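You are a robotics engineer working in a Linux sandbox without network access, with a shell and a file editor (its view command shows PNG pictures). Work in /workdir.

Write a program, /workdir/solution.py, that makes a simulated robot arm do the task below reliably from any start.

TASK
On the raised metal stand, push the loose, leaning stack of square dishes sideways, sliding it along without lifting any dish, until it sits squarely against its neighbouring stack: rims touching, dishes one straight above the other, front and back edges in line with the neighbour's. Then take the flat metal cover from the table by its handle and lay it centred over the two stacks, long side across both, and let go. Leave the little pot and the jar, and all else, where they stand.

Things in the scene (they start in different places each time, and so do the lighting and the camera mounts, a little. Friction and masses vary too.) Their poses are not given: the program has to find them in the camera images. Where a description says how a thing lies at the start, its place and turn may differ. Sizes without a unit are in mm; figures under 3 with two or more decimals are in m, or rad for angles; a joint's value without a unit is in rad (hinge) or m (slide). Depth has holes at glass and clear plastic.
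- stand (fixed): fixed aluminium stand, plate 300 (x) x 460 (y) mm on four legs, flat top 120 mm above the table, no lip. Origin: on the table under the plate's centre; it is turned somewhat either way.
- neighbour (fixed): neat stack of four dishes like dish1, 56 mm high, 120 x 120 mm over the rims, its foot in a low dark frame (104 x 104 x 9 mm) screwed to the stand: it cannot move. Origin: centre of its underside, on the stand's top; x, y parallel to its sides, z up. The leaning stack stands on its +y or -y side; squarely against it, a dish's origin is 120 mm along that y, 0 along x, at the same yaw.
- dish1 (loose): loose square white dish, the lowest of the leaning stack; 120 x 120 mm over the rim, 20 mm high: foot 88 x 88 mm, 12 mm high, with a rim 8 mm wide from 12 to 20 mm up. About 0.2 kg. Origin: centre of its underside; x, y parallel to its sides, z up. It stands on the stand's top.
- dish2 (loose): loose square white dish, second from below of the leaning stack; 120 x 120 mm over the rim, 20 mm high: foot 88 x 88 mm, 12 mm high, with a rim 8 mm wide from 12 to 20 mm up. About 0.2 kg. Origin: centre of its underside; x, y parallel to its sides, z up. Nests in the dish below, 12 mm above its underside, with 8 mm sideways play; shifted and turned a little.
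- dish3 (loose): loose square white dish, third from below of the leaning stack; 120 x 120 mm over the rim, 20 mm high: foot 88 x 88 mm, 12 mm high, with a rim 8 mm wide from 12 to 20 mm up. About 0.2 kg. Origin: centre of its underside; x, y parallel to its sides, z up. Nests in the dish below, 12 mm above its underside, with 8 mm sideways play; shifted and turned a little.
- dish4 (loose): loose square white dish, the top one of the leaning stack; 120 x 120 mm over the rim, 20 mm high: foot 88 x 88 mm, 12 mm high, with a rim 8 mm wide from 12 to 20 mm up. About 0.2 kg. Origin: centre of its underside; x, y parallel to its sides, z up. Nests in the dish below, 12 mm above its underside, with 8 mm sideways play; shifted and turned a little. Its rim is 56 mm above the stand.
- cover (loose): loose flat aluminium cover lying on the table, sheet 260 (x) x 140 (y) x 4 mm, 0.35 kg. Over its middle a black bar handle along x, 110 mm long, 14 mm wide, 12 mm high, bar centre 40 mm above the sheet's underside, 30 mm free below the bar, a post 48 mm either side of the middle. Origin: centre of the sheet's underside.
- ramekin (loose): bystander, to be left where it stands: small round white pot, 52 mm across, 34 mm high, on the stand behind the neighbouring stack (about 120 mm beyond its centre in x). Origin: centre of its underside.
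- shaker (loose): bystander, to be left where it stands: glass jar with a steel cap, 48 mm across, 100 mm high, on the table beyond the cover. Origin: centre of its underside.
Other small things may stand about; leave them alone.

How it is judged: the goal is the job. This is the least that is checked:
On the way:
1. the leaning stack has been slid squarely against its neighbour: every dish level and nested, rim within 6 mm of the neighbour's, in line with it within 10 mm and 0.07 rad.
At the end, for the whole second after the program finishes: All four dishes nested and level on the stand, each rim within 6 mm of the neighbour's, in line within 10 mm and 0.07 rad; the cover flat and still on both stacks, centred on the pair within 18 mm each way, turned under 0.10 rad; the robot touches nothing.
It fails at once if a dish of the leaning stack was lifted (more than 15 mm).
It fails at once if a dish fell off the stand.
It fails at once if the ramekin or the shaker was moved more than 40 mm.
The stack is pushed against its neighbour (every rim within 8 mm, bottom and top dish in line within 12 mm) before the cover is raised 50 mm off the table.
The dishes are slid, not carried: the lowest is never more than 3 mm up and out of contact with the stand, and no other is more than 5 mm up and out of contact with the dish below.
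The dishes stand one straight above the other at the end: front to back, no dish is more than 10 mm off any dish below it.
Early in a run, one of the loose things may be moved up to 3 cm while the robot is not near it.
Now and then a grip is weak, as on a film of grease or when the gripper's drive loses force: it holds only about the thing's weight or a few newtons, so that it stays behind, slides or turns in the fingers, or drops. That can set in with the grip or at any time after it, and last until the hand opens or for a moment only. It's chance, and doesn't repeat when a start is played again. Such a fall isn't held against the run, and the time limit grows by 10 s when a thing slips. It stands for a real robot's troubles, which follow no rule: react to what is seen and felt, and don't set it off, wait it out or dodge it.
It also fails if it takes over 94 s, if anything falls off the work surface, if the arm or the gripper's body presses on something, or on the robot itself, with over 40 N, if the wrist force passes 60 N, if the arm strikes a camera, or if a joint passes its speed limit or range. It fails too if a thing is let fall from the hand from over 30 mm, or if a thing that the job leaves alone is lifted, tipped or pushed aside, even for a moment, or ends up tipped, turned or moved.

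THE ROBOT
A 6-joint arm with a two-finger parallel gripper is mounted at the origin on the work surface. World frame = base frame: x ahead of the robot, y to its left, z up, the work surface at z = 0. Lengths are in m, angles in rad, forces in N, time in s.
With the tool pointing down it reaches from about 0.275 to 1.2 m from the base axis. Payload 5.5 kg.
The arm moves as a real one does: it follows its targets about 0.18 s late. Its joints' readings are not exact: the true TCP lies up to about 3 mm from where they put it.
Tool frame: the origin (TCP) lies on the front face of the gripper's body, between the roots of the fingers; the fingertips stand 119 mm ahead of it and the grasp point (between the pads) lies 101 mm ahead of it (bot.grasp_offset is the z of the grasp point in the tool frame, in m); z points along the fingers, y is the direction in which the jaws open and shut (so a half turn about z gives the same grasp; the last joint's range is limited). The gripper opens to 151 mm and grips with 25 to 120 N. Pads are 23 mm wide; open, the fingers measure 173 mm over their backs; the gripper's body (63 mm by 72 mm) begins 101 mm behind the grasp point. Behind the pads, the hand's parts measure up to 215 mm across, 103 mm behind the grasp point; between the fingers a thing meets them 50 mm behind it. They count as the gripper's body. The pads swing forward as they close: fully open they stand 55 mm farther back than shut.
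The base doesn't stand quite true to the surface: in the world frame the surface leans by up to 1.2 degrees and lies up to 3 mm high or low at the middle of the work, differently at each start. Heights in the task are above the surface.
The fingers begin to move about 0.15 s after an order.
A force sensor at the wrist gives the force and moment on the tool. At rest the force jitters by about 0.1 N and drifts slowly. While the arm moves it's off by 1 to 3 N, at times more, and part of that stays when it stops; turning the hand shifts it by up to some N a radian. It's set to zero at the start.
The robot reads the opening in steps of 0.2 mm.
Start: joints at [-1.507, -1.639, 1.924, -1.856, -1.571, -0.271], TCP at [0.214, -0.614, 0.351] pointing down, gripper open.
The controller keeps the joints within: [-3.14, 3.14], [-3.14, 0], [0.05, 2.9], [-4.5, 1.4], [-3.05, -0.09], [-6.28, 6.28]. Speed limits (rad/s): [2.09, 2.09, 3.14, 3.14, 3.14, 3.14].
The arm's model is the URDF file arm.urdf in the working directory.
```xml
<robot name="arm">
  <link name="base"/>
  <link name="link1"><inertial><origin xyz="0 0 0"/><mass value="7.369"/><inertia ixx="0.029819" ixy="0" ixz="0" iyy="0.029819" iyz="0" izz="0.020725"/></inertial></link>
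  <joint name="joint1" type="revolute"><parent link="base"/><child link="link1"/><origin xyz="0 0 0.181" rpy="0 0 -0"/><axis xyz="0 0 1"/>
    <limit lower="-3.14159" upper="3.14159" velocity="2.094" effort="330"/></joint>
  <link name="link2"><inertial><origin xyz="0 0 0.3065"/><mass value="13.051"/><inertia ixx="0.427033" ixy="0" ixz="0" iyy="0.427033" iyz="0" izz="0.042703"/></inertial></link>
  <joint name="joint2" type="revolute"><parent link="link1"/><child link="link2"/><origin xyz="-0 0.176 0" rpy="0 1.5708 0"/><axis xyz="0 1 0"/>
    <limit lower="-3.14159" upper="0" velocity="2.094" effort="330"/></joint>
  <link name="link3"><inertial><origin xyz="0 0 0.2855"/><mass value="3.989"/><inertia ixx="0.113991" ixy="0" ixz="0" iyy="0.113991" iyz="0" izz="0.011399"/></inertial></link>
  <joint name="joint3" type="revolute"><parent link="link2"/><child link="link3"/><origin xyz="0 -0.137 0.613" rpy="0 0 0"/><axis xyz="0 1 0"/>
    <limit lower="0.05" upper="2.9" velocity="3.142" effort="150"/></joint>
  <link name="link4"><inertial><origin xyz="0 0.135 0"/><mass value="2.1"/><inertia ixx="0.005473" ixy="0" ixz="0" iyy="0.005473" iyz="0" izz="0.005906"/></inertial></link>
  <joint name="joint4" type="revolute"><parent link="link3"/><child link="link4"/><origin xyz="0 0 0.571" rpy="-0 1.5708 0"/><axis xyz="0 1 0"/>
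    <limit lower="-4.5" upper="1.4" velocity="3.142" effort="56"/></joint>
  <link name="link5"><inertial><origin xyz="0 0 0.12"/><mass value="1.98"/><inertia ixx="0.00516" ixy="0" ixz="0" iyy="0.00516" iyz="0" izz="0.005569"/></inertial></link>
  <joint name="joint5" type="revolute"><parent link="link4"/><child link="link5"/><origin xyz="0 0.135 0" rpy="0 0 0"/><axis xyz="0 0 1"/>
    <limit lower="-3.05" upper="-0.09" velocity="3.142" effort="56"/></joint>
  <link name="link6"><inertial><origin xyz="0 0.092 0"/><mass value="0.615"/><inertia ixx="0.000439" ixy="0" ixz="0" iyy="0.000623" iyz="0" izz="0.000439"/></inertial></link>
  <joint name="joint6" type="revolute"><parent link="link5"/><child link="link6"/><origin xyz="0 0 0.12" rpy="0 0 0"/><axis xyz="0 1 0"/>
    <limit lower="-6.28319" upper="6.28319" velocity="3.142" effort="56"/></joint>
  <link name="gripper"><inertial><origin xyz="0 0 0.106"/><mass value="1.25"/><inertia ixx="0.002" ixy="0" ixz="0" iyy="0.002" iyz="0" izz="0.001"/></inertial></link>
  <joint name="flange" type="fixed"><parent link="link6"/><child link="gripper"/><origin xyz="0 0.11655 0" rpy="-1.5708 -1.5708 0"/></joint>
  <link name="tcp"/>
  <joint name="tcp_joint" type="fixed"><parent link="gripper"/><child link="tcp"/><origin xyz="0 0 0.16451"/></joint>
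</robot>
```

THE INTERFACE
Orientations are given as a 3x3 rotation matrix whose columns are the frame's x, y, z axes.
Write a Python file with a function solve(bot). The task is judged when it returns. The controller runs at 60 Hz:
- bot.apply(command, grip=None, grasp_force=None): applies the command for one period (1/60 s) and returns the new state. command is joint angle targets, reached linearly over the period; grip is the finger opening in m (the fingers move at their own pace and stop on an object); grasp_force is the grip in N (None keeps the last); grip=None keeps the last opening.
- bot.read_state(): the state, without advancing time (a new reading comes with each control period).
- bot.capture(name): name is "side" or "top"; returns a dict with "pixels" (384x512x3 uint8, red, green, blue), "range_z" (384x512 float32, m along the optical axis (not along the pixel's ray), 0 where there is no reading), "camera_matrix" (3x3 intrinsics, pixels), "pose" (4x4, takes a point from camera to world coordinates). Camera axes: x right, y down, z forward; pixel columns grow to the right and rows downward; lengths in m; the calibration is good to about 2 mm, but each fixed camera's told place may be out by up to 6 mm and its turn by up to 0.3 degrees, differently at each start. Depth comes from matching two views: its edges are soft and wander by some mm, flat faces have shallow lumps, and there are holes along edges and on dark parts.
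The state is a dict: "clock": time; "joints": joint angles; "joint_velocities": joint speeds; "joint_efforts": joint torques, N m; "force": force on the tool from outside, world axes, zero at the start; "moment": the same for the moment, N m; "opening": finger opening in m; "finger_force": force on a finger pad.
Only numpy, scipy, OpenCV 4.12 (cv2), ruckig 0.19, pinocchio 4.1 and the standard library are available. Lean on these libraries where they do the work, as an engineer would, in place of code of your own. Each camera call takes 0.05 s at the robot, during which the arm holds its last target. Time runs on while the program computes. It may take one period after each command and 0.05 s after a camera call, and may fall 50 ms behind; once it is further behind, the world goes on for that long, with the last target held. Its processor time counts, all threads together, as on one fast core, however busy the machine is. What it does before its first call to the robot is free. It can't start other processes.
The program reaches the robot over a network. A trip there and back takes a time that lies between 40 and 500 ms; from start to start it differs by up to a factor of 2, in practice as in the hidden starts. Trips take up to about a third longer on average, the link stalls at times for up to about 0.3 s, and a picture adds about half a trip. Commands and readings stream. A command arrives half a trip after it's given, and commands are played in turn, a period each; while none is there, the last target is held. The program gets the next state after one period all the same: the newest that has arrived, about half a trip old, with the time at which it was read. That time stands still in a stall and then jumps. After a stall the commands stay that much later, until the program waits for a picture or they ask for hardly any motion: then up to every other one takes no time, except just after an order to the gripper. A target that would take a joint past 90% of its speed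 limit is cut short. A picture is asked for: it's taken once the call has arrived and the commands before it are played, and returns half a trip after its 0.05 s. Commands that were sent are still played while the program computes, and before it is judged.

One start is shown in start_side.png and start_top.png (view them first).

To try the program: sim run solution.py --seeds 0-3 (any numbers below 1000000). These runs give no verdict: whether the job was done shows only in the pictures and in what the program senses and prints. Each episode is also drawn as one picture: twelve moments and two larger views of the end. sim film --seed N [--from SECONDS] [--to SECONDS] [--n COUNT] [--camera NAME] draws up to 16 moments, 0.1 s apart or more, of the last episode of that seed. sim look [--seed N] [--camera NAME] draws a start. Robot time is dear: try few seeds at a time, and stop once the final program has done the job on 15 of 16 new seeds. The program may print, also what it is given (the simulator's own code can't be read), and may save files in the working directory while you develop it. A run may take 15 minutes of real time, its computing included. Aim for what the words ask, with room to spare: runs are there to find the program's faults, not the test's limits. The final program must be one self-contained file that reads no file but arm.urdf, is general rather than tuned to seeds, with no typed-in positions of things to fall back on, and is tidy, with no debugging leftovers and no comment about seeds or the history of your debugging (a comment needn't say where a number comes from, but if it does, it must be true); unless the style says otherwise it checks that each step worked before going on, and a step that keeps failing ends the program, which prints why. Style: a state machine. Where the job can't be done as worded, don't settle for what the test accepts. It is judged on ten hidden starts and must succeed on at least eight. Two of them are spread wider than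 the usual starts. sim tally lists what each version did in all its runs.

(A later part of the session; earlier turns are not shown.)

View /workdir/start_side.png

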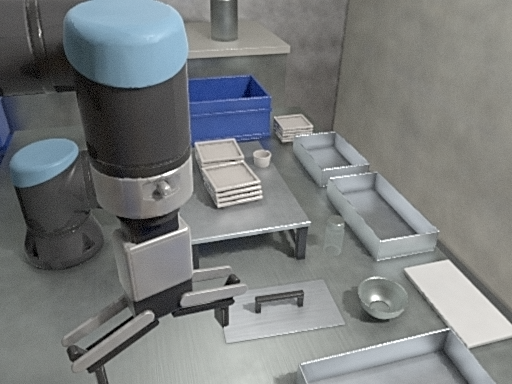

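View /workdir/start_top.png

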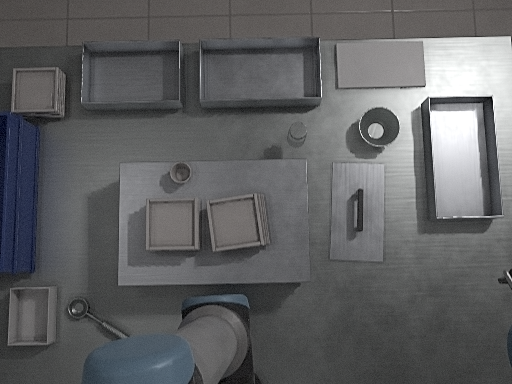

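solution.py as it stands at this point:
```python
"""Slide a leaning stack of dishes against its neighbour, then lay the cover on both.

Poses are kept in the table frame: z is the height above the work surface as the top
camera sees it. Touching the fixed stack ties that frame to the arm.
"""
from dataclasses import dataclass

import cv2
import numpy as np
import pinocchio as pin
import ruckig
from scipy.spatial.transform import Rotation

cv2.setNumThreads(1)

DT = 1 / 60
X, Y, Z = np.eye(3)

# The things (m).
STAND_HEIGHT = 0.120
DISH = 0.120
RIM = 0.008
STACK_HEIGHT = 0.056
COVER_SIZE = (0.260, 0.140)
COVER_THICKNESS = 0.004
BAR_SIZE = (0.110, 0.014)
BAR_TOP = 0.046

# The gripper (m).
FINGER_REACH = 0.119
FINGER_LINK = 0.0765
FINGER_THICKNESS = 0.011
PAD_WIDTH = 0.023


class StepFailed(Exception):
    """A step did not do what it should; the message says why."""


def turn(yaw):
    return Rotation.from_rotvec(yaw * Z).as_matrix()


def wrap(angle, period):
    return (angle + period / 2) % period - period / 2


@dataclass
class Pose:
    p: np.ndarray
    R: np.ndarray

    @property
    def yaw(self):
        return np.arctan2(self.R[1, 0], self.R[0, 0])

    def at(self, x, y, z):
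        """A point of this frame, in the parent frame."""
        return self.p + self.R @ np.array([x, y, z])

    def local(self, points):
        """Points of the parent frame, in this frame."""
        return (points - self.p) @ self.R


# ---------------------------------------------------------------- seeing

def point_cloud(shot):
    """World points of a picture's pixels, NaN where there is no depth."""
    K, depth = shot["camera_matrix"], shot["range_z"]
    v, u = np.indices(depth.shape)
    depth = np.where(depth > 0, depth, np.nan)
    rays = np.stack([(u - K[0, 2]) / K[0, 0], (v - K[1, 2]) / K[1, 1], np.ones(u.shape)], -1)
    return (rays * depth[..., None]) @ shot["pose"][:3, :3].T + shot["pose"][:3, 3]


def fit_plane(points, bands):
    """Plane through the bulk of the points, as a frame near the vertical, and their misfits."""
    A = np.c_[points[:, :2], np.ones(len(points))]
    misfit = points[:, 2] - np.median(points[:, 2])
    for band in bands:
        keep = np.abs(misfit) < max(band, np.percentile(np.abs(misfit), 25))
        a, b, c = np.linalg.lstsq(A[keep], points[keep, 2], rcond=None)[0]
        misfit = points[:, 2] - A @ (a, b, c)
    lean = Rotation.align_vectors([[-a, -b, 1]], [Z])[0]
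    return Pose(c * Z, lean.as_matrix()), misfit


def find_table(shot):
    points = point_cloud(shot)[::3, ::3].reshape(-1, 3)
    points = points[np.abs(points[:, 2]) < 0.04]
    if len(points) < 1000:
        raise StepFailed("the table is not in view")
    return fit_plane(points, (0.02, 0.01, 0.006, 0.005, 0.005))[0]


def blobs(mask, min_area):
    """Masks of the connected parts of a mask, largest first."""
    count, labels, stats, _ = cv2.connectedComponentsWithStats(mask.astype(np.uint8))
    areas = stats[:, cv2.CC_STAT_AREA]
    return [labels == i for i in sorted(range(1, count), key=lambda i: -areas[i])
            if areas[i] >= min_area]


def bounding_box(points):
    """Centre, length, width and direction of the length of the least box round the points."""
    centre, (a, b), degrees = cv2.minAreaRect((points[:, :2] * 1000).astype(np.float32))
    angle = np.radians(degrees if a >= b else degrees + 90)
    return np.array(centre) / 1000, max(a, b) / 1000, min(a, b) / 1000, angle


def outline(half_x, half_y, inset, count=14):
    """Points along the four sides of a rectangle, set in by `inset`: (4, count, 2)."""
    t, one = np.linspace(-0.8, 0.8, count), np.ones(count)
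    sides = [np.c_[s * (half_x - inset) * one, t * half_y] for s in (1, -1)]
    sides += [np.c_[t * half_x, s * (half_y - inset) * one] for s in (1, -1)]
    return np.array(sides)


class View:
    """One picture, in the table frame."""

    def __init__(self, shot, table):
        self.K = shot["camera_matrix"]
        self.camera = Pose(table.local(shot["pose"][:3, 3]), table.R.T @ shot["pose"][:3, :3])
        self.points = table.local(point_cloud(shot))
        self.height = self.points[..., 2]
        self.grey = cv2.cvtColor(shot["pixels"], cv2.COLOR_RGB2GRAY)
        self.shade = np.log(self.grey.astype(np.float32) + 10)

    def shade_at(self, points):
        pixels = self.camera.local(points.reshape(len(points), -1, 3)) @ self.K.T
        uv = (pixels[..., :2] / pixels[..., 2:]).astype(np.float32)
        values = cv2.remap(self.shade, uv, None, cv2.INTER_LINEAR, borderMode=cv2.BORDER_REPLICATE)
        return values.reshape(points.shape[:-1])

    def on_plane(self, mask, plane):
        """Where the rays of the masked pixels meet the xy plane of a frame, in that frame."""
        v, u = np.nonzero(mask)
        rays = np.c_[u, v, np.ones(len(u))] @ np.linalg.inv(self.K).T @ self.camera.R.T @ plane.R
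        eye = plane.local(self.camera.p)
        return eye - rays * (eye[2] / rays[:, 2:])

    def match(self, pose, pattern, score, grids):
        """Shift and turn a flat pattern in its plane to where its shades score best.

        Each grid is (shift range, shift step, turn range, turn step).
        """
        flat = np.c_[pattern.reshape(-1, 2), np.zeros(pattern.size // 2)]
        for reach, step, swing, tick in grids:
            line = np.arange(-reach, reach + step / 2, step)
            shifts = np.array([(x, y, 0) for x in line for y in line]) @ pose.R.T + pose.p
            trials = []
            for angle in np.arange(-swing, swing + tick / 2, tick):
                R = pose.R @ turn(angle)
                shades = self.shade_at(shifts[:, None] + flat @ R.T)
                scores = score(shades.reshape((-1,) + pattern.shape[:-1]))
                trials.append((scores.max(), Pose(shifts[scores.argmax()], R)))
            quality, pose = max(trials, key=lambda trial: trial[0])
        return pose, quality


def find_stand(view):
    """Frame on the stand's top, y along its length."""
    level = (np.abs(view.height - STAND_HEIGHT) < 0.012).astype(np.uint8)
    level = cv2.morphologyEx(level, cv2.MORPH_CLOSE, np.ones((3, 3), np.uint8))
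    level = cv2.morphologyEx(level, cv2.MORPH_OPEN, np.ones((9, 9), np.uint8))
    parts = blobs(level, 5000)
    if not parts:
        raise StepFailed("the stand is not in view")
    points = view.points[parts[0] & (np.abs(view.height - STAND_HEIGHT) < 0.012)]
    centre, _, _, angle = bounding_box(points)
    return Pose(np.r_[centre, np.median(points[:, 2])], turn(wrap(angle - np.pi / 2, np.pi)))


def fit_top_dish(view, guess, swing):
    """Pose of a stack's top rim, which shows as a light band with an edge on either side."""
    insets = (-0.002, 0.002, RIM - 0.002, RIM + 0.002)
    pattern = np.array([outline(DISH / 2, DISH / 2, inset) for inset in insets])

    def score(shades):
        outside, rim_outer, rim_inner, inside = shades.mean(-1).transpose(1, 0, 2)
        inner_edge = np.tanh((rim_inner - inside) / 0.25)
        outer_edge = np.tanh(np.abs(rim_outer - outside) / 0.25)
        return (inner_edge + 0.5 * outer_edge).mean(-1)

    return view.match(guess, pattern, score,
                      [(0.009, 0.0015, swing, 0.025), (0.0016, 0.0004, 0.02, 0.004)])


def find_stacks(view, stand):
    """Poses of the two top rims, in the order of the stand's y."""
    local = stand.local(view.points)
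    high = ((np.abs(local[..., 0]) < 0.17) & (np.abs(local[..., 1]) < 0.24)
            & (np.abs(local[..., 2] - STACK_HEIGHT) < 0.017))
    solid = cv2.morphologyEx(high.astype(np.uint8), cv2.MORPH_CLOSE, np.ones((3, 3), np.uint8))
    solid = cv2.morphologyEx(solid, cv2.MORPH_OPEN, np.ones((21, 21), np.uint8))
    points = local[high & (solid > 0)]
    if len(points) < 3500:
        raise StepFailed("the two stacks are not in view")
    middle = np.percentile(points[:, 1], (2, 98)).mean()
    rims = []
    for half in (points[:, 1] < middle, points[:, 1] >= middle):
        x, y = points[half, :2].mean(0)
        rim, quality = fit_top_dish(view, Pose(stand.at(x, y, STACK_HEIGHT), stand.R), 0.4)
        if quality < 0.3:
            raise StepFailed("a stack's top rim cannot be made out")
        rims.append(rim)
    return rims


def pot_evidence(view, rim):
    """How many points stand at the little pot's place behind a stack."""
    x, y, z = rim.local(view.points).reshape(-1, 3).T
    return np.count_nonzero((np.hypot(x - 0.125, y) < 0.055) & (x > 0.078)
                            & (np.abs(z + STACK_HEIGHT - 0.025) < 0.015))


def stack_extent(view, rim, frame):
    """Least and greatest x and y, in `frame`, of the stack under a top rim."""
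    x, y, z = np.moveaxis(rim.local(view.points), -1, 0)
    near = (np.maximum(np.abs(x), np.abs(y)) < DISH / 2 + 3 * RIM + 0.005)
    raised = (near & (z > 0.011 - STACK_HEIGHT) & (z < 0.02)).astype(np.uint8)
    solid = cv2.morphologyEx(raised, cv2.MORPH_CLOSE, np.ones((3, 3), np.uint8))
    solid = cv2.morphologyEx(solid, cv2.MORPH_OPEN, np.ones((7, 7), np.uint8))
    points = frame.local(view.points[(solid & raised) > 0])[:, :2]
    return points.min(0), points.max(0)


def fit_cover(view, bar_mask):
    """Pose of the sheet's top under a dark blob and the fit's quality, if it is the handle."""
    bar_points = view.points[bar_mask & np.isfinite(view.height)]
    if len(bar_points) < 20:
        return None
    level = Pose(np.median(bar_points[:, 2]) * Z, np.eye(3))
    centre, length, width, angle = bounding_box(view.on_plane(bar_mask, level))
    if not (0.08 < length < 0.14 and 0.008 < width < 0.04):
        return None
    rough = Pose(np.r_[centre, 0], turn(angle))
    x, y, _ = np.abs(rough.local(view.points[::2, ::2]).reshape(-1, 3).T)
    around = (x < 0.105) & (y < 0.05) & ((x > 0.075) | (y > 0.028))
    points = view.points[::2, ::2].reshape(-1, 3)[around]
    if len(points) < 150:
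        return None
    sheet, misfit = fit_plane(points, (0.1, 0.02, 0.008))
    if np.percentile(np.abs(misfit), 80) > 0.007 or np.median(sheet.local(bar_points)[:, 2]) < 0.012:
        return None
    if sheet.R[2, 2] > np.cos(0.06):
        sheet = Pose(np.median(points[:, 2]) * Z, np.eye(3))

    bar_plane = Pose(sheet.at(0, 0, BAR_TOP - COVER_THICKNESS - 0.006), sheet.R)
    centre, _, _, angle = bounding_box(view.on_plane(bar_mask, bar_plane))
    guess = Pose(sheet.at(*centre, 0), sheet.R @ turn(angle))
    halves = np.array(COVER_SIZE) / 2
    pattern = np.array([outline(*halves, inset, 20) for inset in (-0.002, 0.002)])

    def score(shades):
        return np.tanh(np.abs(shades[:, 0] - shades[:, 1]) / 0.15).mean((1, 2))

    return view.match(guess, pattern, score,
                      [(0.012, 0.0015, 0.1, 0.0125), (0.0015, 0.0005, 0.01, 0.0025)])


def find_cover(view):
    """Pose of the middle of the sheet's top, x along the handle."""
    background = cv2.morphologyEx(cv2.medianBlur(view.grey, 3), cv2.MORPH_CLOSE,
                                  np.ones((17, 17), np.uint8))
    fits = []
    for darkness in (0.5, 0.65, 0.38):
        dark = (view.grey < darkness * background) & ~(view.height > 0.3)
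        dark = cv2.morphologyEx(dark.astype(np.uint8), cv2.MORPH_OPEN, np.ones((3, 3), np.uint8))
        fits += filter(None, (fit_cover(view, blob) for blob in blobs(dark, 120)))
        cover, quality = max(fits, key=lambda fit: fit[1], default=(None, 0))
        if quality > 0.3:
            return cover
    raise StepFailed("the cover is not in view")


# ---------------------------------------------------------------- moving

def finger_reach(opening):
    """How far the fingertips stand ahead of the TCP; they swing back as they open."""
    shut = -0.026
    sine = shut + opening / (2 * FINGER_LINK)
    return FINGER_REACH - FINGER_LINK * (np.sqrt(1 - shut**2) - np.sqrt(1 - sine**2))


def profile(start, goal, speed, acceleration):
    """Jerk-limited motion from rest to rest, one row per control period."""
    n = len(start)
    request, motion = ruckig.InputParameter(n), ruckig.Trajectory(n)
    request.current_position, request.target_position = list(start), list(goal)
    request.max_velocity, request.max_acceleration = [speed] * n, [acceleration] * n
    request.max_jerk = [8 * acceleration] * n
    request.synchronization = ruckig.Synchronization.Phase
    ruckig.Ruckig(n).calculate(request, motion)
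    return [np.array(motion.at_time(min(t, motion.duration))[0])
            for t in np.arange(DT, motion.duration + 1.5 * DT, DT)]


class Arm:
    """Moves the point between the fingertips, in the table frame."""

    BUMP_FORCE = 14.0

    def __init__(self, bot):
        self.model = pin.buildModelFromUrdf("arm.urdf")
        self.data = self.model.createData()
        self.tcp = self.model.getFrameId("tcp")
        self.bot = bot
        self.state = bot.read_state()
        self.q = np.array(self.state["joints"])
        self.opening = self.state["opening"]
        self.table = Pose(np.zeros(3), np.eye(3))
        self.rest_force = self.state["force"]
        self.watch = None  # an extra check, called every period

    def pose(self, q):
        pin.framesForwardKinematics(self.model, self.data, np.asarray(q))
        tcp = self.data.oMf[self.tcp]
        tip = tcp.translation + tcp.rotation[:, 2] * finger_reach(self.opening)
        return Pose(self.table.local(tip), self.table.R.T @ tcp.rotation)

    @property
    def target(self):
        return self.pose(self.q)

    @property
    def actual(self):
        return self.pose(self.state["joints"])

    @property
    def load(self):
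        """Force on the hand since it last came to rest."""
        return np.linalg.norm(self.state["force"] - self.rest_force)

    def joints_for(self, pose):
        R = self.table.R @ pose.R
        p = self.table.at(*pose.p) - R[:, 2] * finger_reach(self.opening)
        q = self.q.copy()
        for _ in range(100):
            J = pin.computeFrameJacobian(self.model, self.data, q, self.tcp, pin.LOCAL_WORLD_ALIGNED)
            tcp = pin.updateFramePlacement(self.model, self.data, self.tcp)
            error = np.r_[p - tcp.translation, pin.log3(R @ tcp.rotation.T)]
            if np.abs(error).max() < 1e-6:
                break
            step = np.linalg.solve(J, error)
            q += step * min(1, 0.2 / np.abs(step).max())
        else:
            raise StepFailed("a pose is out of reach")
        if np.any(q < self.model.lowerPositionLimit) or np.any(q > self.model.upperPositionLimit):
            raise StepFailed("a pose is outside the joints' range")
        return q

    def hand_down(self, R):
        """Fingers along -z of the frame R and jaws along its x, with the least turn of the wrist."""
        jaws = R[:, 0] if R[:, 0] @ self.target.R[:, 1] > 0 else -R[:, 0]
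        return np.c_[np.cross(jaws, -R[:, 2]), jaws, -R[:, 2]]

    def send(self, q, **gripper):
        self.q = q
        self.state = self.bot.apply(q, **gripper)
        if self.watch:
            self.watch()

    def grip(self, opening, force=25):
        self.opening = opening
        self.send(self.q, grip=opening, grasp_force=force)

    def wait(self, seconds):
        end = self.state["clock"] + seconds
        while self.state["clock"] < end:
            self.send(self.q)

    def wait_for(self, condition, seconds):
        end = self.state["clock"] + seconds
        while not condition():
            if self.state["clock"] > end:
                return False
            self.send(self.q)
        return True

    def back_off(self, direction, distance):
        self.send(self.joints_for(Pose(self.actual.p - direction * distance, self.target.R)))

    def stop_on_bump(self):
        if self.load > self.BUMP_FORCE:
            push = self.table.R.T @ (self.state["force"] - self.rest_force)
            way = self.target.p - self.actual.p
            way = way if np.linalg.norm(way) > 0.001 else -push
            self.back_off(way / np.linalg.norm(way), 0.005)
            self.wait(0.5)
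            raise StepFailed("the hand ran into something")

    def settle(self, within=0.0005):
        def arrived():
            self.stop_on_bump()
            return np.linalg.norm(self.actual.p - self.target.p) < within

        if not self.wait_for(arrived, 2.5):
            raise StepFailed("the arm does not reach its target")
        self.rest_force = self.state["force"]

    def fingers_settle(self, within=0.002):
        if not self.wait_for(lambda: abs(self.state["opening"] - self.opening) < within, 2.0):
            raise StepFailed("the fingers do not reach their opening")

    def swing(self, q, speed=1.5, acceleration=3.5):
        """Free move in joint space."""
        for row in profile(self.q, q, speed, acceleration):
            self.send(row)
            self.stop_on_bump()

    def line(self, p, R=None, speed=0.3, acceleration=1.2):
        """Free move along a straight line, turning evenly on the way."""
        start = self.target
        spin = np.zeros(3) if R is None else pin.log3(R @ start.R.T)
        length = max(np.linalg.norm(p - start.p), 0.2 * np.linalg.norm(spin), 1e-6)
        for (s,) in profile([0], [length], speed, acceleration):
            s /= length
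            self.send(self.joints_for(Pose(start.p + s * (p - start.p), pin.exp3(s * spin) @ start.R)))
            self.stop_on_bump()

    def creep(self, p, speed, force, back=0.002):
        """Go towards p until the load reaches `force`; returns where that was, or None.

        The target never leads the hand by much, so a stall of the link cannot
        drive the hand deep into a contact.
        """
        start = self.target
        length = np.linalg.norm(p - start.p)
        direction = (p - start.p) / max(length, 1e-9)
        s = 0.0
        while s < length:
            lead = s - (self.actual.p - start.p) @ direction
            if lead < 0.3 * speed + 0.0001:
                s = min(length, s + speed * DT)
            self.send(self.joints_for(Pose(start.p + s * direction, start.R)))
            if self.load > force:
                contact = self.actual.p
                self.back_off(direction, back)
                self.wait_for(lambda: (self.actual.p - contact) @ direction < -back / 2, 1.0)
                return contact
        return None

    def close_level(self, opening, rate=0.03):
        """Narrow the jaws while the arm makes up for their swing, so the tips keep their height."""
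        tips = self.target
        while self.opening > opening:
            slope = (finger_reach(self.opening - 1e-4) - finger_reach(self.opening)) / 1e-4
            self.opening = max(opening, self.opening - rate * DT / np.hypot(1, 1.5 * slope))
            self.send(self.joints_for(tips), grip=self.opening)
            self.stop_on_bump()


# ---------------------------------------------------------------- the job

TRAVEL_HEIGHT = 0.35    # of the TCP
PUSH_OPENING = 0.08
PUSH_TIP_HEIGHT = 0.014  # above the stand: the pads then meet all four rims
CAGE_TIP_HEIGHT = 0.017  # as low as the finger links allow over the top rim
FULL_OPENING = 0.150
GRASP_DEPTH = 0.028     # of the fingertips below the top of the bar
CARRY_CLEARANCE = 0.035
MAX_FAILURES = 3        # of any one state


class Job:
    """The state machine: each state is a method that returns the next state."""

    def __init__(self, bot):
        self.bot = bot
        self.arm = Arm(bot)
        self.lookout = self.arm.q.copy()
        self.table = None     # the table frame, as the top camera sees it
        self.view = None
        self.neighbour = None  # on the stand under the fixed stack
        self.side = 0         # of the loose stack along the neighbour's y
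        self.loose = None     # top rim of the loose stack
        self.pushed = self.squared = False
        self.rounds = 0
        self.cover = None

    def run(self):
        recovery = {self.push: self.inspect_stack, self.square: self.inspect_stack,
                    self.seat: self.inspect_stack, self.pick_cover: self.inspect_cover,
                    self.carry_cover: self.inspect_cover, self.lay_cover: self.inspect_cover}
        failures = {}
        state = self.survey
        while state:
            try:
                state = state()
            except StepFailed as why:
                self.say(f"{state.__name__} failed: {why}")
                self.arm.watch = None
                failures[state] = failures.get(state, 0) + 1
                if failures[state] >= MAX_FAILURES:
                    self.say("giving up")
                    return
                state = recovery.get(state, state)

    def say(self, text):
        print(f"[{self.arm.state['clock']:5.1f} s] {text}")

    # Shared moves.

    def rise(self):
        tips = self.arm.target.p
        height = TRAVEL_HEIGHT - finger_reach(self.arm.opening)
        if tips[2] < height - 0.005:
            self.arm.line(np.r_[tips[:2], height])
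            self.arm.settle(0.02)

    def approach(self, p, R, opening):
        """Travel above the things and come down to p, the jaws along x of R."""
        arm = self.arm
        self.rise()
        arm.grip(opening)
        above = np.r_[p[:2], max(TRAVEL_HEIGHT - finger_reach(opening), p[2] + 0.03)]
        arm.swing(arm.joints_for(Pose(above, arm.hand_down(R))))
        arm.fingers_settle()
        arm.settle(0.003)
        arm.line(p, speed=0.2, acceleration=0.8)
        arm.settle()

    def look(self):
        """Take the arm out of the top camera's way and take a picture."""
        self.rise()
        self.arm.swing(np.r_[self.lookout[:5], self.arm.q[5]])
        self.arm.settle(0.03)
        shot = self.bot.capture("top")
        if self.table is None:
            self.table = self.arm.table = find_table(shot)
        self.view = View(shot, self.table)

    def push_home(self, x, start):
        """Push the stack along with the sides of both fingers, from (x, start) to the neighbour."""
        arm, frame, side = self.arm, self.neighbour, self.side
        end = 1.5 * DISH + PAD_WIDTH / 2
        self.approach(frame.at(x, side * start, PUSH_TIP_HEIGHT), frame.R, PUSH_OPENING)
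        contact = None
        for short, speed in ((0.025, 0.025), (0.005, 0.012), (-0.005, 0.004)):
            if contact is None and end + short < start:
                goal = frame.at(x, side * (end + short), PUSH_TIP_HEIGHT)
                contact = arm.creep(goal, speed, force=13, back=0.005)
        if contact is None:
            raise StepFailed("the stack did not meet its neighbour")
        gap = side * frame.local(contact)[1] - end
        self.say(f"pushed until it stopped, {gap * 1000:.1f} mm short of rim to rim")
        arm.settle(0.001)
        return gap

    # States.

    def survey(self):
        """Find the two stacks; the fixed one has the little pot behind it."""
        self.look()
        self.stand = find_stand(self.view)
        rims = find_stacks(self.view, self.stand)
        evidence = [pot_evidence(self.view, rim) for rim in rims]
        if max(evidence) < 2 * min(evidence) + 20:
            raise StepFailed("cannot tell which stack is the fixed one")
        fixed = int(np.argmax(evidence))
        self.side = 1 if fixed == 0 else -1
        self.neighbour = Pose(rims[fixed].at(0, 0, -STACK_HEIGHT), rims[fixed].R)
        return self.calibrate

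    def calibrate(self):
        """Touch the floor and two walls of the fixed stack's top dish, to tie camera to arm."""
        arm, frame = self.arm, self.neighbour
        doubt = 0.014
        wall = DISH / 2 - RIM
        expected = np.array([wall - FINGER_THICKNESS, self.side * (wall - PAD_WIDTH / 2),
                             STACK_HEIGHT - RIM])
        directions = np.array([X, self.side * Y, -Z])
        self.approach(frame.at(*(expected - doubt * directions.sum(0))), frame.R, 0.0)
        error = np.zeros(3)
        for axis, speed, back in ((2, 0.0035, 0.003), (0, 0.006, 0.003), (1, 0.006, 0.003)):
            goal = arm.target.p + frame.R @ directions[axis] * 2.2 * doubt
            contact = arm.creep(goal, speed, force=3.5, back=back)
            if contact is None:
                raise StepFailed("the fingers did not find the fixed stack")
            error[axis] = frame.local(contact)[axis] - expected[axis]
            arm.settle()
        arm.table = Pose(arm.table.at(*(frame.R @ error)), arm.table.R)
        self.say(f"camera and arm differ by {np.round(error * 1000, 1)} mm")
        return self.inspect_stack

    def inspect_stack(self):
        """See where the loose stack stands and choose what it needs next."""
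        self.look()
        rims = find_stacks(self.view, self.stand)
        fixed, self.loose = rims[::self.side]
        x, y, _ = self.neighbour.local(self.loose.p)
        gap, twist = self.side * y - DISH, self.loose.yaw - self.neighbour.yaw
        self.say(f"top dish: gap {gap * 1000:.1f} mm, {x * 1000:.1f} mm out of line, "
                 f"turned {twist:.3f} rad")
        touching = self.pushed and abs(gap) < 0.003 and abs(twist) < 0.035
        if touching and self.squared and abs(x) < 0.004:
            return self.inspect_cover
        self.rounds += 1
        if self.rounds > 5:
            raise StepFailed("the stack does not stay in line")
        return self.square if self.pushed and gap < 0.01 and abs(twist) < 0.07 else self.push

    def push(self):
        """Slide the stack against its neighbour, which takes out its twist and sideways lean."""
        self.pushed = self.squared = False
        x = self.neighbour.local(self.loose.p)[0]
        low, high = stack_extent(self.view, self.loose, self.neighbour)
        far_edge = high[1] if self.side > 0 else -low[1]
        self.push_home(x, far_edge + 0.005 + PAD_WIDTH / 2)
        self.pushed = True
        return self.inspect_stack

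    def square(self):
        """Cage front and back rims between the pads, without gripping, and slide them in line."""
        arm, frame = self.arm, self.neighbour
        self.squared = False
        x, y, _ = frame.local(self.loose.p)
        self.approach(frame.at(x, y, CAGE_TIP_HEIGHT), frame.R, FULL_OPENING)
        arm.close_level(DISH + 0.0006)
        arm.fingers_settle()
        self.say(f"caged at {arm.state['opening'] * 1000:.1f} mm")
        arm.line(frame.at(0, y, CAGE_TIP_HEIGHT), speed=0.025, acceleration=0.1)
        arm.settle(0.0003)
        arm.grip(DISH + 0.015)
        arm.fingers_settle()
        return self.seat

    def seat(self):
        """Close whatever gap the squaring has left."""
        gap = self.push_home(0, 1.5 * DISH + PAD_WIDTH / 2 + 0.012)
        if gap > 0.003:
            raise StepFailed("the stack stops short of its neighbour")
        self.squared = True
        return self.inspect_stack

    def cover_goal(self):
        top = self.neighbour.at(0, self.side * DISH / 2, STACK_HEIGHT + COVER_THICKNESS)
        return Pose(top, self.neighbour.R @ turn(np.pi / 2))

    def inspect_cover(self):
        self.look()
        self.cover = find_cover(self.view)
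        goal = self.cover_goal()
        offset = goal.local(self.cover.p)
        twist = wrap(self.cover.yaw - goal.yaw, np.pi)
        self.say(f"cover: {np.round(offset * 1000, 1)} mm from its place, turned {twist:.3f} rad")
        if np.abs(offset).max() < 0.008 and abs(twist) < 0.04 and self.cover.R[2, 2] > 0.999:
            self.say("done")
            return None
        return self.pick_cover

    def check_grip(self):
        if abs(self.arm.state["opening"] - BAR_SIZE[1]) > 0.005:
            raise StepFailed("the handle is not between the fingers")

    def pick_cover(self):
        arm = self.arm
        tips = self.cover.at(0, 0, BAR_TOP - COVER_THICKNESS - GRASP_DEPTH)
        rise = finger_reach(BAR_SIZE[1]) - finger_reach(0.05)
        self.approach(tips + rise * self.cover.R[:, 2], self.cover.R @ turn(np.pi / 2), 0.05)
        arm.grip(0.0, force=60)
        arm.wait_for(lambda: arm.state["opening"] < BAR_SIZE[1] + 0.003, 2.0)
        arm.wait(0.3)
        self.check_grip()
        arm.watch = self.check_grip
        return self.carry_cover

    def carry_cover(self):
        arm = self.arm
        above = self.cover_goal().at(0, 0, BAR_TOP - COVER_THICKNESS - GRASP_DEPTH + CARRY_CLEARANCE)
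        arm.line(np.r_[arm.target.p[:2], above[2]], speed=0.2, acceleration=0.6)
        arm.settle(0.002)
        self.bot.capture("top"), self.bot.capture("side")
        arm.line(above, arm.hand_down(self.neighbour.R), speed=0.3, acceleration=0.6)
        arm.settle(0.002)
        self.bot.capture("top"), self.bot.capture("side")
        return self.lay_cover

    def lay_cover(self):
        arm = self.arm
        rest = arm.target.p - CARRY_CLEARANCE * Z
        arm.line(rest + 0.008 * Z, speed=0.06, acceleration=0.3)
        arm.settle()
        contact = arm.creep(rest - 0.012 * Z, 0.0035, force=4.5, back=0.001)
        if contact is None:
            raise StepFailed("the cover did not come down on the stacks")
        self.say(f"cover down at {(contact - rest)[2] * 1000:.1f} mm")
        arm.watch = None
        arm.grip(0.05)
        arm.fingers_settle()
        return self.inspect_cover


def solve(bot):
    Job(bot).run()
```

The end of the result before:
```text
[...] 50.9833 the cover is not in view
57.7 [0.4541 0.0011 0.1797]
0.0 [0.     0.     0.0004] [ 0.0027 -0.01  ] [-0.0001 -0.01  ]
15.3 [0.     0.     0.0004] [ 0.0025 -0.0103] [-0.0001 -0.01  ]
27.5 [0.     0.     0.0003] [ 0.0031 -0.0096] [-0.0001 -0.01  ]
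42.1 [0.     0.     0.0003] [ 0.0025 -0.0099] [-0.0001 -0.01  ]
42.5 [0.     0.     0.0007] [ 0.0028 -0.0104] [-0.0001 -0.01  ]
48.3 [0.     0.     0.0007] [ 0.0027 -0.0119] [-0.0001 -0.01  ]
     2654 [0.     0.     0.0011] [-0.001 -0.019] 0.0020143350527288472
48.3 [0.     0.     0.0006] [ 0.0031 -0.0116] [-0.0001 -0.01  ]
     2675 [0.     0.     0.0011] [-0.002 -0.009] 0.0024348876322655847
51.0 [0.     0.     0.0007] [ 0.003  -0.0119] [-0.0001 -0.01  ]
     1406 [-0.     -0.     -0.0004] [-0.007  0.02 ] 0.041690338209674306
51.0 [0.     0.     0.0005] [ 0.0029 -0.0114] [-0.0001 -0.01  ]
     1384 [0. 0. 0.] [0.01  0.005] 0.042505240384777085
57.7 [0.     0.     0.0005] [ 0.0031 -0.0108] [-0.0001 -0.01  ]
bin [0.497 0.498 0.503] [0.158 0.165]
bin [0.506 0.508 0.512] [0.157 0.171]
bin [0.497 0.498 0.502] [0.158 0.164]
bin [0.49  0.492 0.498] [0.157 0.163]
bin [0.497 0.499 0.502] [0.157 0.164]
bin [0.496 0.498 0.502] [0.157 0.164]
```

```bash
cd /workdir; python3 - <<'E'
s=open('part1.py').read()
s=s.replace("from dataclasses","from collections import Counter\nfrom dataclasses")
s=s.replace('''        return (points - self.p) @ self.R
''','''        return (points - self.p) @ self.R

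    def __matmul__(self, other):
        return Pose(self.at(*other.p), self.R @ other.R)

    def inverse(self):
        return Pose(-self.p @ self.R, self.R.T)
''')
s=s.replace('''def turn(yaw):
    return Rotation.from_rotvec(yaw * Z).as_matrix()''','''def turn(angle, axis=Z):
    return Rotation.from_rotvec(angle * axis).as_matrix()''')
s=s.replace('''BAR_SIZE = (0.110, 0.014)
BAR_TOP = 0.046
''','''BAR_WIDTH = 0.014
BAR_HEIGHT = 0.036  # of its centre above the sheet's top
''')
s=s.replace("BAR_TOP - COVER_THICKNESS - 0.006","BAR_HEIGHT")
s=s.replace("def fit_top_dish(view, guess, swing):","def fit_top_dish(view, guess):").replace("0.0015, swing, 0.025","0.0015, 0.6, 0.025").replace("stand.R), 0.4)","stand.R))")
a=s.index("def stack_extent");b=s.index("def fit_cover")
s=s[:a]+'''def stack_outline(view, rim, frame):
    """x and y, in `frame`, of all that stands up from the stand under and round a top rim.

    The soft edges of the depth picture make this outline a few mm too large.
    """
    x, y, z = np.moveaxis(rim.local(view.points), -1, 0)
    near = np.maximum(np.abs(x), np.abs(y)) < DISH / 2 + 3 * RIM + 0.005
    raised = (near & (z > 0.011 - STACK_HEIGHT) & (z < 0.02)).astype(np.uint8)
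    solid = cv2.morphologyEx(raised, cv2.MORPH_CLOSE, np.ones((5, 5), np.uint8))
    solid = cv2.morphologyEx(solid, cv2.MORPH_OPEN, np.ones((7, 7), np.uint8))
    halfway_up = Pose(frame.at(0, 0, 0.6 * STACK_HEIGHT), frame.R)
    return view.on_plane(solid, halfway_up)[:, :2].T


'''+s[b:]
s+='''

def measure_sag(view, sheet, floor):
    """How far the held cover hangs below its expected pose, and its tilt about the jaws."""
    points = sheet.local(view.points[view.height > floor])
    x, y, z = np.abs(points.T)
    clear_of_hand = (x > 0.075) | (y > 0.03)
    points = points[(x < 0.11) & (y < 0.055) & (z < 0.06) & clear_of_hand]
    if len(points) < 300:
        raise StepFailed("the cover is not under the hand")
    plane, _ = fit_plane(points, (0.1, 0.02, 0.008, 0.005))
    return -plane.p[2], np.arcsin(plane.R[0, 2])
'''
open('part1.py','w').write(s)

s=open('part2.py').read()
s=s[:s.index("# ---------------------------------------------------------------- the job")]
s=s.replace("BUMP_FORCE = 14.0","BUMP_FORCE = 22.0  # clear of the sensor's error in fast moves")
a=s.index("    def hand_down");b=s.index("    def send")
s=s[:a]+'''    def joints_pointing_down(self, p, R):
        """Fingers along -z of the frame R and jaws along its x, with little turn of the wrist."""
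        jaws = R[:, 0] if R[:, 0] @ self.target.R[:, 1] > 0 else -R[:, 0]
        q = self.joints_for(Pose(p, np.c_[np.cross(jaws, -R[:, 2]), jaws, -R[:, 2]]), any_roll=True)
        roll = np.clip(self.q[5], -np.pi / 2, np.pi / 2)
        q[5] = roll + wrap(q[5] - roll, np.pi)
        return q

'''.replace(", any_roll=True","")+s[b:]
a=s.index("    def stop_on_bump");b=s.index("    def settle")
s=s[:a]+'''    def stop_on_bump(self):
        if np.linalg.norm(self.state["force"]) > self.BUMP_FORCE:
            way = self.target.p - self.actual.p
            if np.linalg.norm(way) < 0.001:
                way = -self.table.R.T @ self.state["force"]
            self.back_off(way / np.linalg.norm(way), 0.005)
            self.wait(0.5)
            raise StepFailed("the hand ran into something")

'''+s[b:]
s=s.replace("def close_level(self, opening, rate=0.03):","def close_level(self, opening, rate):")
s+='''# ---------------------------------------------------------------- the job

TRAVEL_HEIGHT = 0.35      # of the TCP
PUSH_OPENING = 0.08
PUSH_TIP_HEIGHT = 0.014   # above the stand: the fingers then meet all four rims
PUSH_LEAN = 0.065         # brings the tips level with the links, which are wider than the pads
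PUSH_END = 1.5 * DISH + PAD_WIDTH / 2   # of the fingers from the neighbour's centre
CAGE_OPENING = 0.150
CAGE_TIP_HEIGHT = 0.017   # reaches the lowest rim while the links clear the top one
CAGE_PLAY = 0.0012
GRASP_OPENING = 0.05
GRASP_TIP_HEIGHT = 0.014  # above the sheet
GRASP_FORCE = 30
CARRY_CLEARANCE = 0.035
MAX_TRIES = 4             # of any one state


class Job:
    """The state machine: each state is a method that returns the next state.

    survey > calibrate > inspect_stack > push > inspect_stack > square > seat > inspect_stack
    > inspect_cover > grasp_cover > lift_cover > lay_cover > inspect_cover
    """

    def __init__(self, bot):
        self.bot = bot
        self.arm = Arm(bot)
        self.lookout = self.arm.q.copy()
        self.table = None      # the table frame, as the top camera sees it
        self.view = None       # the last top picture
        self.stand = None
        self.neighbour = None  # on the stand, under the fixed stack
        self.side = 0          # of the loose stack along the neighbour's y
        self.loose = None      # top rim of the loose stack
        self.pushed = False
        self.squared = False
        self.cover = None      # where the sheet's top was last seen lying
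        self.held = None       # the sheet's top in the hand's frame

    def run(self):
        recovery = {self.push: self.inspect_stack, self.square: self.inspect_stack,
                    self.seat: self.inspect_stack, self.grasp_cover: self.put_cover_back,
                    self.lift_cover: self.put_cover_back, self.lay_cover: self.put_cover_back}
        tries = Counter()
        state, trouble = self.survey, "its result does not pass inspection"
        while state:
            tries[state] += 1
            if tries[state] > MAX_TRIES:
                self.say(f"giving up at {state.__name__}: {trouble}")
                return
            try:
                following = state()
                if state in (self.inspect_stack, self.inspect_cover):
                    tries[state] = 0
            except StepFailed as why:
                trouble = why
                self.say(f"{state.__name__} failed: {why}")
                following = recovery.get(state, state)
            self.arm.watch = None
            state = following

    def say(self, text):
        print(f"[{self.arm.state['clock']:5.1f} s] {text}")

    # Moves that several states share.

    def rise(self):
        tips = self.arm.target.p
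        height = TRAVEL_HEIGHT - finger_reach(self.arm.opening)
        if tips[2] < height - 0.01:
            self.arm.line(np.r_[tips[:2], height])
            self.arm.settle(0.02)

    def approach(self, p, R, opening):
        """Travel above the things and come down to p, the jaws along x of R."""
        arm = self.arm
        self.rise()
        arm.grip(opening)
        above = np.r_[p[:2], max(TRAVEL_HEIGHT - finger_reach(opening), p[2] + 0.05)]
        arm.swing(arm.joints_pointing_down(above, R))
        arm.fingers_settle()
        arm.settle(0.003)
        arm.line(p, speed=0.2, acceleration=0.8)
        arm.settle()

    def look(self):
        """Take the arm out of the top camera's way and take a picture."""
        self.rise()
        self.arm.swing(np.r_[self.lookout[:5], self.arm.q[5]])
        self.arm.settle(0.03)
        shot = self.bot.capture("top")
        if self.table is None:
            self.table = self.arm.table = find_table(shot)
        self.view = View(shot, self.table)

    def push_home(self, x, start):
        """Push with the sides of both fingers until the stack stops; returns the gap then left."""
        arm, frame, side = self.arm, self.neighbour, self.side
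        self.approach(frame.at(x, side * start, PUSH_TIP_HEIGHT),
                      frame.R @ turn(-side * PUSH_LEAN, X), PUSH_OPENING)
        for short, speed in ((0.025, 0.025), (0.004, 0.012), (-0.005, 0.004)):
            if PUSH_END + short > start:
                continue
            goal = frame.at(x, side * (PUSH_END + short), PUSH_TIP_HEIGHT)
            contact = arm.creep(goal, speed, force=12, back=0.006)
            if contact is not None:
                gap = side * frame.local(contact)[1] - PUSH_END
                self.say(f"pushed until it stopped, {gap * 1000:.1f} mm short of rim to rim")
                arm.settle(0.001)
                return gap
        raise StepFailed("the stack did not meet its neighbour")

    def stack_errors(self):
        """Gap, shift along x and twist of the loose stack's top dish, in the last picture."""
        self.loose = find_stacks(self.view, self.stand)[self.side > 0]
        x, y, _ = self.neighbour.local(self.loose.p)
        gap, twist = self.side * y - DISH, self.loose.yaw - self.neighbour.yaw
        self.say(f"top dish: gap {gap * 1000:.1f} mm, {x * 1000:.1f} mm out of line, "
                 f"turned {twist:.3f} rad")
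        self.pushed &= gap < 0.008 and abs(twist) < 0.06
        self.squared &= gap < 0.003 and abs(x) < 0.004 and abs(twist) < 0.035

    def cover_goal(self):
        top = self.neighbour.at(0, self.side * DISH / 2, STACK_HEIGHT + COVER_THICKNESS)
        return Pose(top, self.neighbour.R @ turn(np.pi / 2))

    def holding(self):
        return abs(self.arm.state["opening"] - BAR_WIDTH) < 0.005

    def check_grip(self):
        if not self.holding():
            raise StepFailed("the handle is not between the fingers")

    def measure_slip(self):
        """See how the cover hangs in the hand; returns its sag and tilt since the last look."""
        shot = self.bot.capture("side")
        view = View(shot, find_table(shot))
        sheet = self.arm.actual @ self.held
        sag, tilt = measure_sag(view, sheet, floor=STAND_HEIGHT + STACK_HEIGHT + 0.006)
        self.say(f"cover in the hand: sag {sag * 1000:.1f} mm, tilt {tilt:.3f} rad")
        swing = turn(tilt if abs(tilt) > 0.025 else 0, Y)
        self.held = (self.held @ Pose((BAR_HEIGHT - sag) * Z, swing)
                     @ Pose(-BAR_HEIGHT * Z, np.eye(3)))
        return sag, tilt

    def hand_for(self, place):
        """Pose of the hand that puts the held sheet at `place`, whichever way round is nearer."""
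        reversed_ = (self.arm.target @ self.held).R[:, 0] @ place.R[:, 0] < 0
        return Pose(place.p, place.R @ turn(np.pi * reversed_)) @ self.held.inverse()

    def raise_cover(self):
        """Lift straight up until all of the sheet is clear above the stacks."""
        sheet = self.arm.target @ self.held
        lowest = sheet.p[2] - np.abs(sheet.R[2, :2]) @ COVER_SIZE / 2
        lift = self.cover_goal().p[2] + CARRY_CLEARANCE - lowest
        self.arm.line(self.arm.target.p + max(lift, 0) * Z, speed=0.25, acceleration=0.7)
        self.arm.settle(0.002)

    def carry_over(self, place):
        hand = self.hand_for(place)
        self.arm.line(np.r_[hand.p[:2], self.arm.target.p[2]], hand.R, speed=0.3, acceleration=0.6)
        self.arm.settle(0.002)

    def set_down(self, place):
        """Lower the cover until it is felt to rest, and let go."""
        arm = self.arm
        rest = self.hand_for(place)
        arm.line(rest.p + CARRY_CLEARANCE * Z, rest.R, speed=0.2, acceleration=0.6)
        arm.settle(0.001)
        contact = arm.creep(rest.p + 0.007 * Z, 0.02, force=6, back=0.002)
        if contact is None:
            contact = arm.creep(rest.p - 0.010 * Z, 0.0035, force=5, back=0.001)
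        if contact is None and arm.load < 2.5:
            raise StepFailed("the cover's weight is not taken off the hand")
        self.say(f"cover set down {(arm.actual.p - rest.p)[2] * 1000:.1f} mm from the expected height")
        self.let_go()

    def let_go(self):
        self.arm.watch = self.held = None
        self.arm.grip(GRASP_OPENING)
        self.arm.fingers_settle()

    # States.

    def survey(self):
        """Find the two stacks; the fixed one has the little pot behind it."""
        self.look()
        self.stand = find_stand(self.view)
        rims = find_stacks(self.view, self.stand)
        evidence = [pot_evidence(self.view, rim) for rim in rims]
        if max(evidence) < 2 * min(evidence) + 20:
            raise StepFailed("cannot tell which stack is the fixed one")
        fixed = int(np.argmax(evidence))
        self.side = 1 if fixed == 0 else -1
        self.neighbour = Pose(rims[fixed].at(0, 0, -STACK_HEIGHT), rims[fixed].R)
        return self.calibrate

    def calibrate(self):
        """Touch the floor and two walls of the fixed stack's top dish, to tie camera to arm."""
        arm, frame = self.arm, self.neighbour
        doubt = 0.014
        wall = DISH / 2 - RIM
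        expected = np.array([wall - FINGER_THICKNESS, self.side * (wall - PAD_WIDTH / 2),
                             STACK_HEIGHT - RIM])
        directions = np.array([X, self.side * Y, -Z])
        self.approach(frame.at(*(expected - doubt * directions.sum(0))), frame.R, 0.0)
        error = np.zeros(3)
        for axis, speed in ((2, 0.0035), (0, 0.006), (1, 0.006)):
            goal = arm.target.p + frame.R @ directions[axis] * 2.2 * doubt
            contact = arm.creep(goal, speed, force=3.5, back=0.003)
            if contact is None:
                raise StepFailed("the fingers did not find the fixed stack")
            error[axis] = frame.local(contact)[axis] - expected[axis]
            arm.settle()
        arm.table = arm.table @ Pose(frame.R @ error, np.eye(3))
        self.say(f"camera and arm differ by {np.round(error * 1000, 1)} mm")
        return self.inspect_stack

    def inspect_stack(self):
        """See where the loose stack stands and choose what it needs next."""
        self.look()
        self.stack_errors()
        if self.squared:
            return self.inspect_cover
        return self.square if self.pushed else self.push

    def push(self):
        """Slide the stack against its neighbour, which takes out its twist and sideways lean."""
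        _, y = stack_outline(self.view, self.loose, self.neighbour)
        far_edge = (self.side * y).max()
        self.push_home(self.neighbour.local(self.loose.p)[0], far_edge + 0.006 + PAD_WIDTH / 2)
        self.pushed = True
        return self.inspect_stack

    def square(self):
        """Cage the front and back rims between the pads, without gripping, and slide them in line."""
        arm, frame = self.arm, self.neighbour
        top_x, top_y, _ = frame.local(self.loose.p)
        x, y = stack_outline(self.view, self.loose, frame)
        bulk_x = x[np.abs(y - top_y) < 0.03].mean()
        self.say(f"DBG bulk {(bulk_x-top_x)*1000:.1f} width {np.ptp(np.percentile(x[np.abs(y - top_y) < 0.03],(1,99)))*1000:.1f}")
        middle = top_x + np.clip(bulk_x - top_x, -RIM, RIM)
        self.approach(frame.at(middle, top_y, CAGE_TIP_HEIGHT), frame.R, CAGE_OPENING)
        arm.close_level(DISH + CAGE_PLAY, rate=0.03)
        arm.fingers_settle(0.002)
        arm.line(frame.at(0, top_y, CAGE_TIP_HEIGHT), speed=0.025, acceleration=0.1)
        arm.settle(0.0003)
        arm.grip(DISH + 0.015)
        arm.fingers_settle()
        return self.seat

    def seat(self):
        """Close whatever gap the squaring has left."""
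        gap = self.side * self.neighbour.local(self.loose.p)[1] - DISH
        if self.push_home(0, PUSH_END + gap + 0.012) > 0.003:
            raise StepFailed("the stack stops short of its neighbour")
        self.squared = True
        return self.inspect_stack

    def inspect_cover(self):
        """Finish if the cover lies in its place. While it is off the stacks, watch them too."""
        self.look()
        self.cover = find_cover(self.view)
        goal = self.cover_goal()
        offset = goal.local(self.cover.p)
        twist = wrap(self.cover.yaw - goal.yaw, np.pi)
        self.say(f"cover: {np.round(offset * 1000, 1)} mm from its place, turned {twist:.3f} rad")
        if np.abs(offset).max() < 0.009 and abs(twist) < 0.05 and self.cover.R[2, 2] > 0.999:
            self.say("done")
            return None
        if self.cover.p[2] < STAND_HEIGHT / 4:
            self.stack_errors()
        return self.grasp_cover if self.squared else self.inspect_stack

    def grasp_cover(self):
        arm = self.arm
        self.approach(self.cover.at(0, 0, GRASP_TIP_HEIGHT),
                      self.cover.R @ turn(np.pi / 2), GRASP_OPENING)
        arm.close_level(BAR_WIDTH - 0.006, rate=0.05)
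        arm.grip(0.0, GRASP_FORCE)
        firm = arm.wait_for(lambda: arm.state["finger_force"] > 0.7 * GRASP_FORCE, 1.5)
        self.check_grip()
        if not firm:
            raise StepFailed("the grip is weak")
        arm.wait(0.15)
        hand = arm.actual
        sheet = Pose(hand.p - GRASP_TIP_HEIGHT * self.cover.R[:, 2], self.cover.R)
        self.held = hand.inverse() @ sheet
        return self.lift_cover

    def lift_cover(self):
        """Lift the cover and make sure of the grip before taking it over the stand."""
        self.arm.watch = self.check_grip
        self.raise_cover()
        sag, tilt = self.measure_slip()
        if sag > 0.007 or abs(tilt) > 0.06:
            raise StepFailed("the cover has slipped in the fingers")
        if self.arm.state["finger_force"] < 0.5 * GRASP_FORCE:
            raise StepFailed("the grip has gone weak")
        return self.lay_cover

    def lay_cover(self):
        self.arm.watch = self.check_grip
        self.carry_over(self.cover_goal())
        self.measure_slip()
        self.set_down(self.cover_goal())
        return self.inspect_cover

    def put_cover_back(self):
        """After trouble with the cover: if it is still in the hand, return it to where it lay."""
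        if self.held and self.holding():
            self.arm.watch = self.check_grip
            self.raise_cover()
            self.carry_over(self.cover)
            self.set_down(self.cover)
        else:
            self.let_go()
        return self.inspect_cover


def solve(bot):
    Job(bot).run()
'''
s=s.replace("stack_errors","check_stack").replace('"""Gap, shift along x and twist of the loose stack\'s top dish, in the last picture."""','"""Find the loose stack\'s top dish in the last picture; undo progress it does not bear out."""')
open('part2.py','w').write(s)
E
sed -i 's/^EXTRA=True/EXTRA=False/' wrap.py
cat part1.py part2.py > solution.py; cat solution.py wrap.py > dev.py; sim run dev.py --seeds 2-5
```

```text
seed 2: ran (67.38 s, 0.82 s of it while the program computed)
  peaks (forces smoothed over 0.04 s; joint_speed as a share of its limit): {'wrist_N': 13.16, 'joint_speed': 0.72}
  printed:
    [ 12.1 s] camera and arm differ by [-4.3 -3.   1.8] mm
    [ 14.3 s] top dish: gap 64.6 mm, 11.2 mm out of line, turned -0.075 rad
    [ 24.3 s] pushed until it stopped, 1.2 mm short of rim to rim
    [ 27.1 s] top dish: gap 0.3 mm, 14.3 mm out of line, turned -0.005 rad
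    [ 27.1 s] DBG bulk 1.6 width 140.9
    [ 40.0 s] pushed until it stopped, 1.2 mm short of rim to rim
    [ 42.8 s] top dish: gap 1.7 mm, 1.0 mm out of line, turned -0.009 rad
    [ 43.0 s] cover: [-416.9   15.9 -176. ] mm from its place, turned -0.426 rad
    [ 43.0 s] top dish: gap 1.0 mm, 1.2 mm out of line, turned -0.001 rad
    [ 48.5 s] lift_cover failed: the handle is not between the fingers
    [ 50.9 s] cover: [-416.9   16.2 -175.8] mm from its place, turned -0.436 rad
    [ 50.9 s] top dish: gap 1.7 mm, 1.0 mm out of line, turned -0.005 rad
    [ 57.1 s] cover in the hand: sag -1.2 mm, tilt -0.010 rad
    [ 59.5 s] cover in the hand: sag 0.7 mm, tilt -0.020 rad
    [ 63.2 s] cover set down 3.6 mm from the expected height
    [ 65.8 s] cover: [ 2.8 -1.1 -0.5] mm from its place, turned -0.017 rad
    [ 65.8 s] done
    LOG 311828
seed 3: ran (71.94 s, 0.75 s of it while the program computed)
  peaks (forces smoothed over 0.04 s; joint_speed as a share of its limit): {'wrist_N': 12.9, 'joint_speed': 0.72}
  printed:
    [ 14.3 s] camera and arm differ by [-0.8  2.6 -0.4] mm
    [ 16.4 s] top dish: gap 87.9 mm, -6.6 mm out of line, turned -0.020 rad
    [ 26.7 s] pushed until it stopped, 1.1 mm short of rim to rim
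    [ 29.3 s] top dish: gap 1.8 mm, -5.4 mm out of line, turned -0.008 rad
    [ 29.3 s] DBG bulk -1.4 width 134.5
    [ 37.8 s] square failed: the arm does not reach its target
    [ 40.2 s] top dish: gap 1.7 mm, 0.5 mm out of line, turned -0.008 rad
    [ 40.2 s] DBG bulk 0.5 width 130.4
    [ 51.7 s] pushed until it stopped, 1.1 mm short of rim to rim
    [ 54.3 s] top dish: gap 1.5 mm, 0.9 mm out of line, turned -0.008 rad
    [ 54.5 s] cover: [-478.5  -45.3 -176.8] mm from its place, turned 0.970 rad
    [ 54.5 s] top dish: gap 1.5 mm, 0.7 mm out of line, turned -0.008 rad
    [ 61.0 s] cover in the hand: sag -2.8 mm, tilt -0.015 rad
    [ 63.5 s] cover in the hand: sag 2.9 mm, tilt -0.001 rad
    [ 67.9 s] cover set down 0.5 mm from the expected height
    [ 70.4 s] cover: [ 1.9  1.1 -0.5] mm from its place, turned -0.011 rad
    [ 70.4 s] done
    LOG 317740
seed 4: ran (60.64 s, 0.65 s of it while the program computed)
  peaks (forces smoothed over 0.04 s; joint_speed as a share of its limit): {'wrist_N': 13.21, 'joint_speed': 0.72}
  printed:
    [ 13.2 s] camera and arm differ by [ 2.9 -1.   3.8] mm
    [ 15.2 s] top dish: gap 69.1 mm, -7.2 mm out of line, turned 0.038 rad
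    [ 25.1 s] pushed until it stopped, 1.0 mm short of rim to rim
    [ 27.6 s] top dish: gap 0.3 mm, -10.1 mm out of line, turned -0.013 rad
    [ 27.6 s] DBG bulk -1.1 width 135.0
    [ 40.4 s] pushed until it stopped, 1.0 mm short of rim to rim
    [ 42.9 s] top dish: gap 0.1 mm, 0.9 mm out of line, turned -0.008 rad
    [ 43.2 s] cover: [-441.2  107.3 -175.5] mm from its place, turned 0.854 rad
    [ 43.2 s] top dish: gap 0.2 mm, 1.1 mm out of line, turned -0.008 rad
    [ 49.5 s] cover in the hand: sag -1.2 mm, tilt -0.005 rad
    [ 52.0 s] cover in the hand: sag 0.2 mm, tilt 0.003 rad
    [ 56.5 s] cover set down 1.2 mm from the expected height
    [ 59.1 s] cover: [-2.7  0.1 -0.9] mm from its place, turned -0.007 rad
    [ 59.1 s] done
    LOG 351956
seed 5: ran (57.79 s, 0.8 s of it while the program computed)
  peaks (forces smoothed over 0.04 s; joint_speed as a share of its limit): {'wrist_N': 15.5, 'joint_speed': 0.72}
  printed:
    [ 12.6 s] camera and arm differ by [-1.   1.3  4. ] mm
    [ 14.9 s] top dish: gap 16.5 mm, -13.4 mm out of line, turned -0.062 rad
    [ 22.4 s] pushed until it stopped, 1.0 mm short of rim to rim
    [ 24.8 s] top dish: gap -0.2 mm, -17.3 mm out of line, turned -0.004 rad
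    [ 24.8 s] DBG bulk -0.3 width 122.8
    [ 37.4 s] pushed until it stopped, 1.0 mm short of rim to rim
    [ 39.8 s] top dish: gap 0.3 mm, 0.1 mm out of line, turned -0.004 rad
    [ 40.1 s] cover: [-587.1  -70.  -176.3] mm from its place, turned -0.502 rad
    [ 40.1 s] top dish: gap 0.2 mm, 0.1 mm out of line, turned -0.004 rad
    [ 46.3 s] cover in the hand: sag -2.2 mm, tilt 0.002 rad
    [ 49.3 s] cover in the hand: sag -2.4 mm, tilt -0.012 rad
    [ 53.1 s] cover set down 4.2 mm from the expected height
    [ 56.1 s] cover: [ 3.1  0.1 -0.4] mm from its place, turned 0.002 rad
    [ 56.1 s] done
    LOG 323211
seed 2 drawn, picture: /workdir/pics/film_13_2.png
seed 3 drawn, picture: /workdir/pics/film_13_3.png
seed 4 drawn, picture: /workdir/pics/film_13_4.png
seed 5 drawn, picture: /workdir/pics/film_13_5.png
4 run
```

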